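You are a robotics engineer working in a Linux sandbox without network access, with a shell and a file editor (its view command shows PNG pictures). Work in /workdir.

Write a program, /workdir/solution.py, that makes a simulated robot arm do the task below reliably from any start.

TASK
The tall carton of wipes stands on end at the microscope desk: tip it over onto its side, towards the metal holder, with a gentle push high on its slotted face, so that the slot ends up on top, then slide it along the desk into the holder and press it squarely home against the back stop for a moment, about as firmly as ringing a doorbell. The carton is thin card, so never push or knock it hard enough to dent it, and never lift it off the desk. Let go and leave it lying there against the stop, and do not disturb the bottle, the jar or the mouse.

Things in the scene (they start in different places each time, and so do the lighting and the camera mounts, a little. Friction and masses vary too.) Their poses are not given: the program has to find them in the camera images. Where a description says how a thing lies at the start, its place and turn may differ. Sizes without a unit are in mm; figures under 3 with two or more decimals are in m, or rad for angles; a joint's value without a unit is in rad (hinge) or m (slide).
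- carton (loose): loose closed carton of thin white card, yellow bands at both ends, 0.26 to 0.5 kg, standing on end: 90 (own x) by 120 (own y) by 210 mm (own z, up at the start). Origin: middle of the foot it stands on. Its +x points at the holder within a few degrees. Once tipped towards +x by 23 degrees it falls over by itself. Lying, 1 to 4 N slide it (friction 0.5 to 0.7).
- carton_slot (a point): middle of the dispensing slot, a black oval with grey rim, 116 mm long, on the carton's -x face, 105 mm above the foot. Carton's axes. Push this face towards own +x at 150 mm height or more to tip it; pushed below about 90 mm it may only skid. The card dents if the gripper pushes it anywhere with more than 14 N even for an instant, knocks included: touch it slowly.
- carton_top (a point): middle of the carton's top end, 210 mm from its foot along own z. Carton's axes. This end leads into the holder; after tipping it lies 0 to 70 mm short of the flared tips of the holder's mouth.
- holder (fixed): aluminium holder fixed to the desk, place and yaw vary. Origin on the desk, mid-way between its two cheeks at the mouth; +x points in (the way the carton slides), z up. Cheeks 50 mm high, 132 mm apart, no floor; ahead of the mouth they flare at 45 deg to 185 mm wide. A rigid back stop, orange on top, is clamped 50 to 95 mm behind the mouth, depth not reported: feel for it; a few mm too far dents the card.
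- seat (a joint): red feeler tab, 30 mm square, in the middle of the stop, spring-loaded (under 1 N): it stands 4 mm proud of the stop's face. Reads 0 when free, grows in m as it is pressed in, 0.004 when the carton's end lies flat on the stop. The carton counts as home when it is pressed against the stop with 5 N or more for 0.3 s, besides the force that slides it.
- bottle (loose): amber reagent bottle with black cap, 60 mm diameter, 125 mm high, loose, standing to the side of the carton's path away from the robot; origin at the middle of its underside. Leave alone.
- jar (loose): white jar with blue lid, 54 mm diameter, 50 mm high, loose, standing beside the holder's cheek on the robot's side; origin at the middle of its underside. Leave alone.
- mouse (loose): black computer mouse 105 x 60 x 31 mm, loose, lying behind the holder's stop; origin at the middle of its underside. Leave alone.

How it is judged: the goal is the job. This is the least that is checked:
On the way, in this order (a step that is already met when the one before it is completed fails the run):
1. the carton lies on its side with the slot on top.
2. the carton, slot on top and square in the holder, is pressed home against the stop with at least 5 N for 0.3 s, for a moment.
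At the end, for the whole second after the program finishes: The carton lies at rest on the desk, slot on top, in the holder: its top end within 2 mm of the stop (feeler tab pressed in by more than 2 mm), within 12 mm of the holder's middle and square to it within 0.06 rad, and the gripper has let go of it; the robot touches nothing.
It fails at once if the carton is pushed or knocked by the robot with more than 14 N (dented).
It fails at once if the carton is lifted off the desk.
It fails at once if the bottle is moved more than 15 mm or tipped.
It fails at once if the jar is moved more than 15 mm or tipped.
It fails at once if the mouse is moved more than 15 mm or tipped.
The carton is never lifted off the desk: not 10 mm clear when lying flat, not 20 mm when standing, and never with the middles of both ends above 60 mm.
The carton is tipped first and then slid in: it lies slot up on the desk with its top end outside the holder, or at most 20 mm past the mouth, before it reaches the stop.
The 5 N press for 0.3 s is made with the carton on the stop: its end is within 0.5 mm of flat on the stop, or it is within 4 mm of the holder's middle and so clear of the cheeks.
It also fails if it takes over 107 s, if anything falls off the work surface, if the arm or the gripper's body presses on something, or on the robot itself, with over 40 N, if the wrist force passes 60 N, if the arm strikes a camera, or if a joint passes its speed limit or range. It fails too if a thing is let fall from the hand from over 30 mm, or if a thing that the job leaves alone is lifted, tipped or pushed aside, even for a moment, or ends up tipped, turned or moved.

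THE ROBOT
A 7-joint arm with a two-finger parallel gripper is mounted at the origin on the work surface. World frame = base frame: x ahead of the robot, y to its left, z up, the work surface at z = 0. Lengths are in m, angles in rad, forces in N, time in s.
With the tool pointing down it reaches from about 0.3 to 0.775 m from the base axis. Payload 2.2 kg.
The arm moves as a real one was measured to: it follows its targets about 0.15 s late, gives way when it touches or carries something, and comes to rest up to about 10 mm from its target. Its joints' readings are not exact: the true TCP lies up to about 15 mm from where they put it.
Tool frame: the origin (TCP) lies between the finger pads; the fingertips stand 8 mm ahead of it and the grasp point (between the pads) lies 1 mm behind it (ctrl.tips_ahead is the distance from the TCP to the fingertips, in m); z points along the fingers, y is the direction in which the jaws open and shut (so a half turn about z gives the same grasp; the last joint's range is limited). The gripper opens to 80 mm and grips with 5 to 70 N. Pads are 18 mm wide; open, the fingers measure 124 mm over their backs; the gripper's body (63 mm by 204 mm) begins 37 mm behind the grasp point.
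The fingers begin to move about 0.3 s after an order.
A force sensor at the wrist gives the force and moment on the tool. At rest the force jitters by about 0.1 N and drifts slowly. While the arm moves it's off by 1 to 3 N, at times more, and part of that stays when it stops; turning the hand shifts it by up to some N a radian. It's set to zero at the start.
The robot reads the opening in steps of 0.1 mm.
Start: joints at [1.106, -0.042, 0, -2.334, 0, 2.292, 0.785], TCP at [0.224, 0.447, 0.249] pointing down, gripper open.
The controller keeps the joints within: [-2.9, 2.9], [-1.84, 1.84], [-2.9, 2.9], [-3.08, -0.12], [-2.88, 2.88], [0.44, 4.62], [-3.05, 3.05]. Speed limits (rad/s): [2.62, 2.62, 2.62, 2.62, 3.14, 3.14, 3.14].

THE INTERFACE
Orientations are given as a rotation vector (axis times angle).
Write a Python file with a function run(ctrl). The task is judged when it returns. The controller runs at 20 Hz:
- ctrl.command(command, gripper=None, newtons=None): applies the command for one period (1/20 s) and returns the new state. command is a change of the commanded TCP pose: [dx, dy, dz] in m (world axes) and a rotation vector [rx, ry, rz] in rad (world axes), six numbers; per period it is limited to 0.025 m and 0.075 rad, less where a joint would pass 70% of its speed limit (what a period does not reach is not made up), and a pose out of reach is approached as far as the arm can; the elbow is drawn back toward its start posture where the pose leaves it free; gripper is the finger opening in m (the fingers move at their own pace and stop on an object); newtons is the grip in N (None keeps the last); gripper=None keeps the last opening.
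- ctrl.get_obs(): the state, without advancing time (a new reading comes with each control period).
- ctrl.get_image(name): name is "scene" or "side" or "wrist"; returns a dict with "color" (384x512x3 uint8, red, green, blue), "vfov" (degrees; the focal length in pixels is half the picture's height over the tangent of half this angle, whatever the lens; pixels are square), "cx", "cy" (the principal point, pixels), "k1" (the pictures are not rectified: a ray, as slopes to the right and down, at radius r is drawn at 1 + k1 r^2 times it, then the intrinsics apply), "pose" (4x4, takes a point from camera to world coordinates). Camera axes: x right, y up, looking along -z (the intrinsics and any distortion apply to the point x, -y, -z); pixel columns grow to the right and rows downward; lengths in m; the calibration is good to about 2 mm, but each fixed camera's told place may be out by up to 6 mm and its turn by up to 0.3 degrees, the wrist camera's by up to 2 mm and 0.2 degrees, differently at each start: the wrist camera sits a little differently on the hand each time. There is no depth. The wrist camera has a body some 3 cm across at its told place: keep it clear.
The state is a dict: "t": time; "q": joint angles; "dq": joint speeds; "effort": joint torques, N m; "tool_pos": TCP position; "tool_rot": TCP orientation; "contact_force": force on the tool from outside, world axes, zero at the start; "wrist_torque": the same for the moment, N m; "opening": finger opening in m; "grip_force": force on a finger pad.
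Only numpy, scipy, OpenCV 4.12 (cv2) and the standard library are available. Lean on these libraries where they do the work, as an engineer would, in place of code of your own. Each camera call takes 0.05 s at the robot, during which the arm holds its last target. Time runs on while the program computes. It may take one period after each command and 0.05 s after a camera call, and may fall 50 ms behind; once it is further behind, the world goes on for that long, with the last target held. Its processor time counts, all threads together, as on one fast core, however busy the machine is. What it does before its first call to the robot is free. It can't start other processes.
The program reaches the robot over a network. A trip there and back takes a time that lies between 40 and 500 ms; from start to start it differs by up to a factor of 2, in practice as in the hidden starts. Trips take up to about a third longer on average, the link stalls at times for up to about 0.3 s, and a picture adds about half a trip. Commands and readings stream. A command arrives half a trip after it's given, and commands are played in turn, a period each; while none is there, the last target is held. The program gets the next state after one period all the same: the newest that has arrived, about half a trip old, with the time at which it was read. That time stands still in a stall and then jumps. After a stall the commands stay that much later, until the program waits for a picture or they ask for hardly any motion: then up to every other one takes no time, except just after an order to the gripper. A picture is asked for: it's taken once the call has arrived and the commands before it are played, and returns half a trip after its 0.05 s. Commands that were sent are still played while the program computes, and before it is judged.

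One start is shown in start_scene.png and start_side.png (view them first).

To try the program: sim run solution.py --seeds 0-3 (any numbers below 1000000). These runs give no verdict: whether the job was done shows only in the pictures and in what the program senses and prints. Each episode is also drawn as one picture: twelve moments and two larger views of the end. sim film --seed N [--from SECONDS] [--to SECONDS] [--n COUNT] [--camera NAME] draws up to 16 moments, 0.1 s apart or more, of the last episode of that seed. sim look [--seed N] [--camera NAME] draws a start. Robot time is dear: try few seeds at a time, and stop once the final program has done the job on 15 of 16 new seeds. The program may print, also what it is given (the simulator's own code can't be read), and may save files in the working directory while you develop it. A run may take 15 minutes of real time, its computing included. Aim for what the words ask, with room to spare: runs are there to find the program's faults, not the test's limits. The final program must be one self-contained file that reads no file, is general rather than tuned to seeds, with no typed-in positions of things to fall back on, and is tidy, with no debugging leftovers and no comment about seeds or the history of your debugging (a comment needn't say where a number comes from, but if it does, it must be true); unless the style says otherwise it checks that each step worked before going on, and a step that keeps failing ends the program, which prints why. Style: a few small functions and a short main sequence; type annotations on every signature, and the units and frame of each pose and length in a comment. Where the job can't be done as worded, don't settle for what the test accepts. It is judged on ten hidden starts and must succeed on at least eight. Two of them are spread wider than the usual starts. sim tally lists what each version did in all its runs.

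View /workdir/start_scene.png

View /workdir/start_side.png

```bash
cd /workdir; ls -la; sim --help; sim run --help; sim look --help; sim film --help; nproc; python3 -c "import scipy,numpy;print(scipy.__version__,numpy.__version__)"
```

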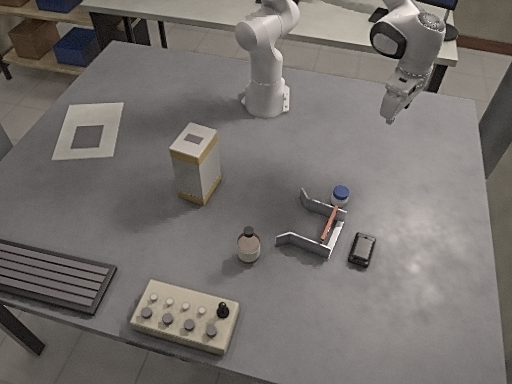

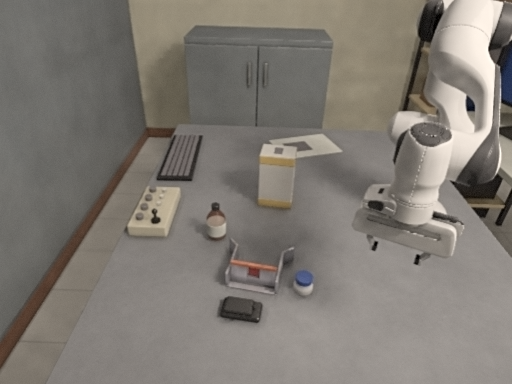

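```text
total 508
drwxr-xr-x  3 agent agent   4096 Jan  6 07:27 .
drwxr-xr-x 23 root  root    4096 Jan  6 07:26 ..
drwxr-xr-x  2 agent agent   4096 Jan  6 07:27 pics
-rw-r--r--  1 agent agent 267230 Jan  1  1970 start_scene.png
-rw-r--r--  1 agent agent 236503 Jan  1  1970 start_side.png
usage: sim [-h] {run,look,film,tally} ...

positional arguments:
  {run,look,film,tally}

options:
  -h, --help            show this help message and exit
usage: sim run [-h] [--seeds SEEDS] [--film] program

positional arguments:
  program

options:
  -h, --help     show this help message and exit
  --seeds SEEDS
  --film
usage: sim look [-h] [--seed SEED] [--camera CAMERA]

options:
  -h, --help       show this help message and exit
  --seed SEED
  --camera CAMERA
usage: sim film [-h] [--seed SEED] [--from START] [--to STOP] [--n N]
                [--camera CAMERA]

options:
  -h, --help       show this help message and exit
  --seed SEED
  --from START
  --to STOP
  --n N
  --camera CAMERA
4
1.16.1 2.3.5
```

```bash
cd /workdir; mkdir -p d; cat > grab.py <<'E'
import numpy as np, pickle, time, os
def run(ctrl):
    out={}
    print(ctrl.get_obs(), ctrl.tips_ahead, [a for a in dir(ctrl) if not a.startswith('_')])
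    for n in ("scene","side","wrist"):
        out[n]=ctrl.get_image(n)
        print(n,{k:v for k,v in out[n].items() if k!='color'}, ctrl.get_obs()['t'])
    out['obs']=ctrl.get_obs()
    i=0
    while os.path.exists(f'/workdir/d/s{i}.pkl'): i+=1
    pickle.dump(out,open(f'/workdir/d/s{i}.pkl','wb'))
E
sim run grab.py --seeds 0-1; ls d pics; sim look --seed 2; sim tally
```

```text
seed 0: ran (2.08 s)
  peaks (forces smoothed over 0.04 s; joint_speed as a share of its limit): {'wrist_N': 0.02, 'joint_speed': 0.0}
  printed:
    {'t': 0.0, 'q': array([ 1.10589054e+00, -4.23200185e-02,  1.17579424e-04, -2.33625707e+00,
            4.38511326e-08,  2.29235400e+00,  7.85417498e-01]), 'dq': array([-0.00132756, -0.00013205, -0.00071708,  0.00053811,  0.0008973 ,
            0.00169793,  0.00047074]), 'effort': array([-9.80266786e-03, -2.70330073e+01, -3.21655096e-02,  2.10617341e+01,
            4.64671712e-01,  2.37528144e+00,  4.87106288e-02]), 'tool_pos': array([0.22376442, 0.44625458, 0.24861202]), 'tool_rot': array([ 2.67264508e+00,  1.64964177e+00, -2.11137341e-03]), 'contact_force': array([0., 0., 0.]), 'wrist_torque': array([-0.00266473, -0.00172365, -0.00400818]), 'grip_force': 0.0, 'opening': 0.08054599999999999} 0.008 ['MotionError', 'command', 'get_image', 'get_obs', 'tips_ahead']
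    scene {'vfov': 49.872696006566024, 'cx': 251.67717963216015, 'cy': 193.60531809471217, 'k1': -0.059720338579466396, 'pose': array([[-0.2769394 , -0.72785836,  0.62731712,  1.23093595],
           [ 0.96086202, -0.21451575,  0.17529167,  0.28772102],
           [ 0.0069819 ,  0.65131037,  0.75877932,  0.99907157],
           [ 0.        ,  0.        ,  0.        ,  1.        ]])} 0.1917
    side {'vfov': 55.29377851774951, 'cx': 254.01672233678585, 'cy': 192.74901214524, 'k1': -0.004460964435012301, 'pose': array([[-0.99935134,  0.0318102 , -0.01688255,  0.51287632],
           [-0.03166772, -0.55300374,  0.83257674,  1.02625971],
           [ 0.01714832,  0.83257131,  0.55365238,  0.77188682],
           [ 0.        ,  0.        ,  0.        ,  1.        ]])} 0.4583
    wrist {'vfov': 61.61188417482914, 'cx': 260.18809246301424, 'cy': 188.73885202394632, 'k1': 0.00042660718492246446, 'pose': array([[ 8.94096212e-01,  4.16258419e-01,  1.65290325e-01,
             2.73753480e-01],
           [-4.47874495e-01,  8.31499726e-01,  3.28658853e-01,
             5.12332254e-01],
           [-6.31845769e-04, -3.67881957e-01,  9.29872285e-01,
             3.32399957e-01],
           [ 0.00000000e+00,  0.00000000e+00,  0.00000000e+00,
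             1.00000000e+00]])} 0.7167
seed 1: ran (2.07 s)
  peaks (forces smoothed over 0.04 s; joint_speed as a share of its limit): {'wrist_N': 0.02, 'joint_speed': 0.0}
  printed:
    {'t': 0.0, 'q': array([ 1.10590174e+00, -4.23097484e-02,  1.01951158e-04, -2.33626823e+00,
            3.20951025e-06,  2.29238364e+00,  7.85395347e-01]), 'dq': array([-0.00113107,  0.00036695,  0.00184646,  0.00170051,  0.00106596,
            0.00067801,  0.0008557 ]), 'effort': array([-8.45791672e-03, -2.70230011e+01, -2.73551522e-02,  2.10736454e+01,
            4.73585131e-01,  2.37912453e+00,  4.85539582e-02]), 'tool_pos': array([0.22376646, 0.44625456, 0.2486047 ]), 'tool_rot': array([ 2.67263807e+00,  1.64966632e+00, -2.10292054e-03]), 'contact_force': array([0., 0., 0.]), 'wrist_torque': array([ 0.00395531, -0.00904958,  0.00267741]), 'grip_force': 0.0, 'opening': 0.08054599999999999} 0.008 ['MotionError', 'command', 'get_image', 'get_obs', 'tips_ahead']
    scene {'vfov': 49.872696006566024, 'cx': 251.67717963216015, 'cy': 193.60531809471217, 'k1': -0.059720338579466396, 'pose': array([[-0.23830698, -0.72737334,  0.64353539,  1.23372937],
           [ 0.97116531, -0.1831888 ,  0.15257719,  0.26630725],
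           [ 0.00690789,  0.66133946,  0.75005493,  0.960697  ],
           [ 0.        ,  0.        ,  0.        ,  1.        ]])} 0.1917
    side {'vfov': 55.29377851774951, 'cx': 254.01672233678585, 'cy': 192.74901214524, 'k1': -0.004460964435012301, 'pose': array([[-0.99982332, -0.01315949, -0.01342255,  0.51244301],
           [-0.00373969, -0.56054048,  0.82811858,  1.04058862],
           [-0.0184215 ,  0.82802246,  0.56039223,  0.78630517],
           [ 0.        ,  0.        ,  0.        ,  1.        ]])} 0.45
    wrist {'vfov': 61.61188417482914, 'cx': 260.18809246301424, 'cy': 188.73885202394632, 'k1': 0.00042660718492246446, 'pose': array([[ 8.94096271e-01,  4.16258310e-01,  1.65290285e-01,
             2.73753335e-01],
           [-4.47874379e-01,  8.31499730e-01,  3.28659001e-01,
             5.12332431e-01],
           [-6.31787317e-04, -3.67882071e-01,  9.29872240e-01,
             3.32400602e-01],
           [ 0.00000000e+00,  0.00000000e+00,  0.00000000e+00,
             1.00000000e+00]])} 0.7083
2 run
d:
s0.pkl
s1.pkl

pics:
picture: /workdir/pics/look_1.png
version 1, grab.py: 2 runs, on seeds 0-1; peak wrist force 0 N, highest fall 0 mm, largest shift of a thing to be left alone 0 mm
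The program as it stands hasn't run.
```

View /workdir/pics/look_1.png

```bash
cd /workdir; cat > show.py <<'E'
import pickle,cv2,numpy as np,sys
rows=[]
for i in (0,1):
    d=pickle.load(open(f'd/s{i}.pkl','rb'))
    rows.append(np.hstack([d[n]['color'] for n in ('scene','side','wrist')]))
cv2.imwrite('v.png',np.vstack(rows)[:,:,::-1])
d=pickle.load(open(f'd/s0.pkl','rb'))
cv2.imwrite('v2.png',np.hstack([cv2.resize(d['scene']['color'][100:300,150:400],None,fx=4,fy=4,interpolation=cv2.INTER_CUBIC),cv2.resize(d['side']['color'][130:330,170:350],None,fx=4,fy=4,interpolation=cv2.INTER_CUBIC)])[:,:,::-1])
E
python3 show.py; for s in 3 4 5 6 7 8; do sim look --seed $s; done
```

View /workdir/v.png

View /workdir/v2.png

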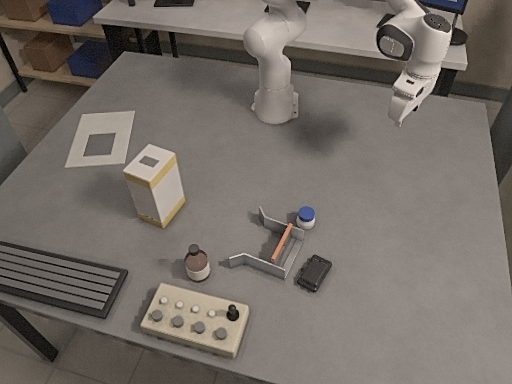

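```text
picture: /workdir/pics/look_2.png
picture: /workdir/pics/look_3.png
picture: /workdir/pics/look_4.png
picture: /workdir/pics/look_5.png
picture: /workdir/pics/look_6.png
picture: /workdir/pics/look_7.png
```

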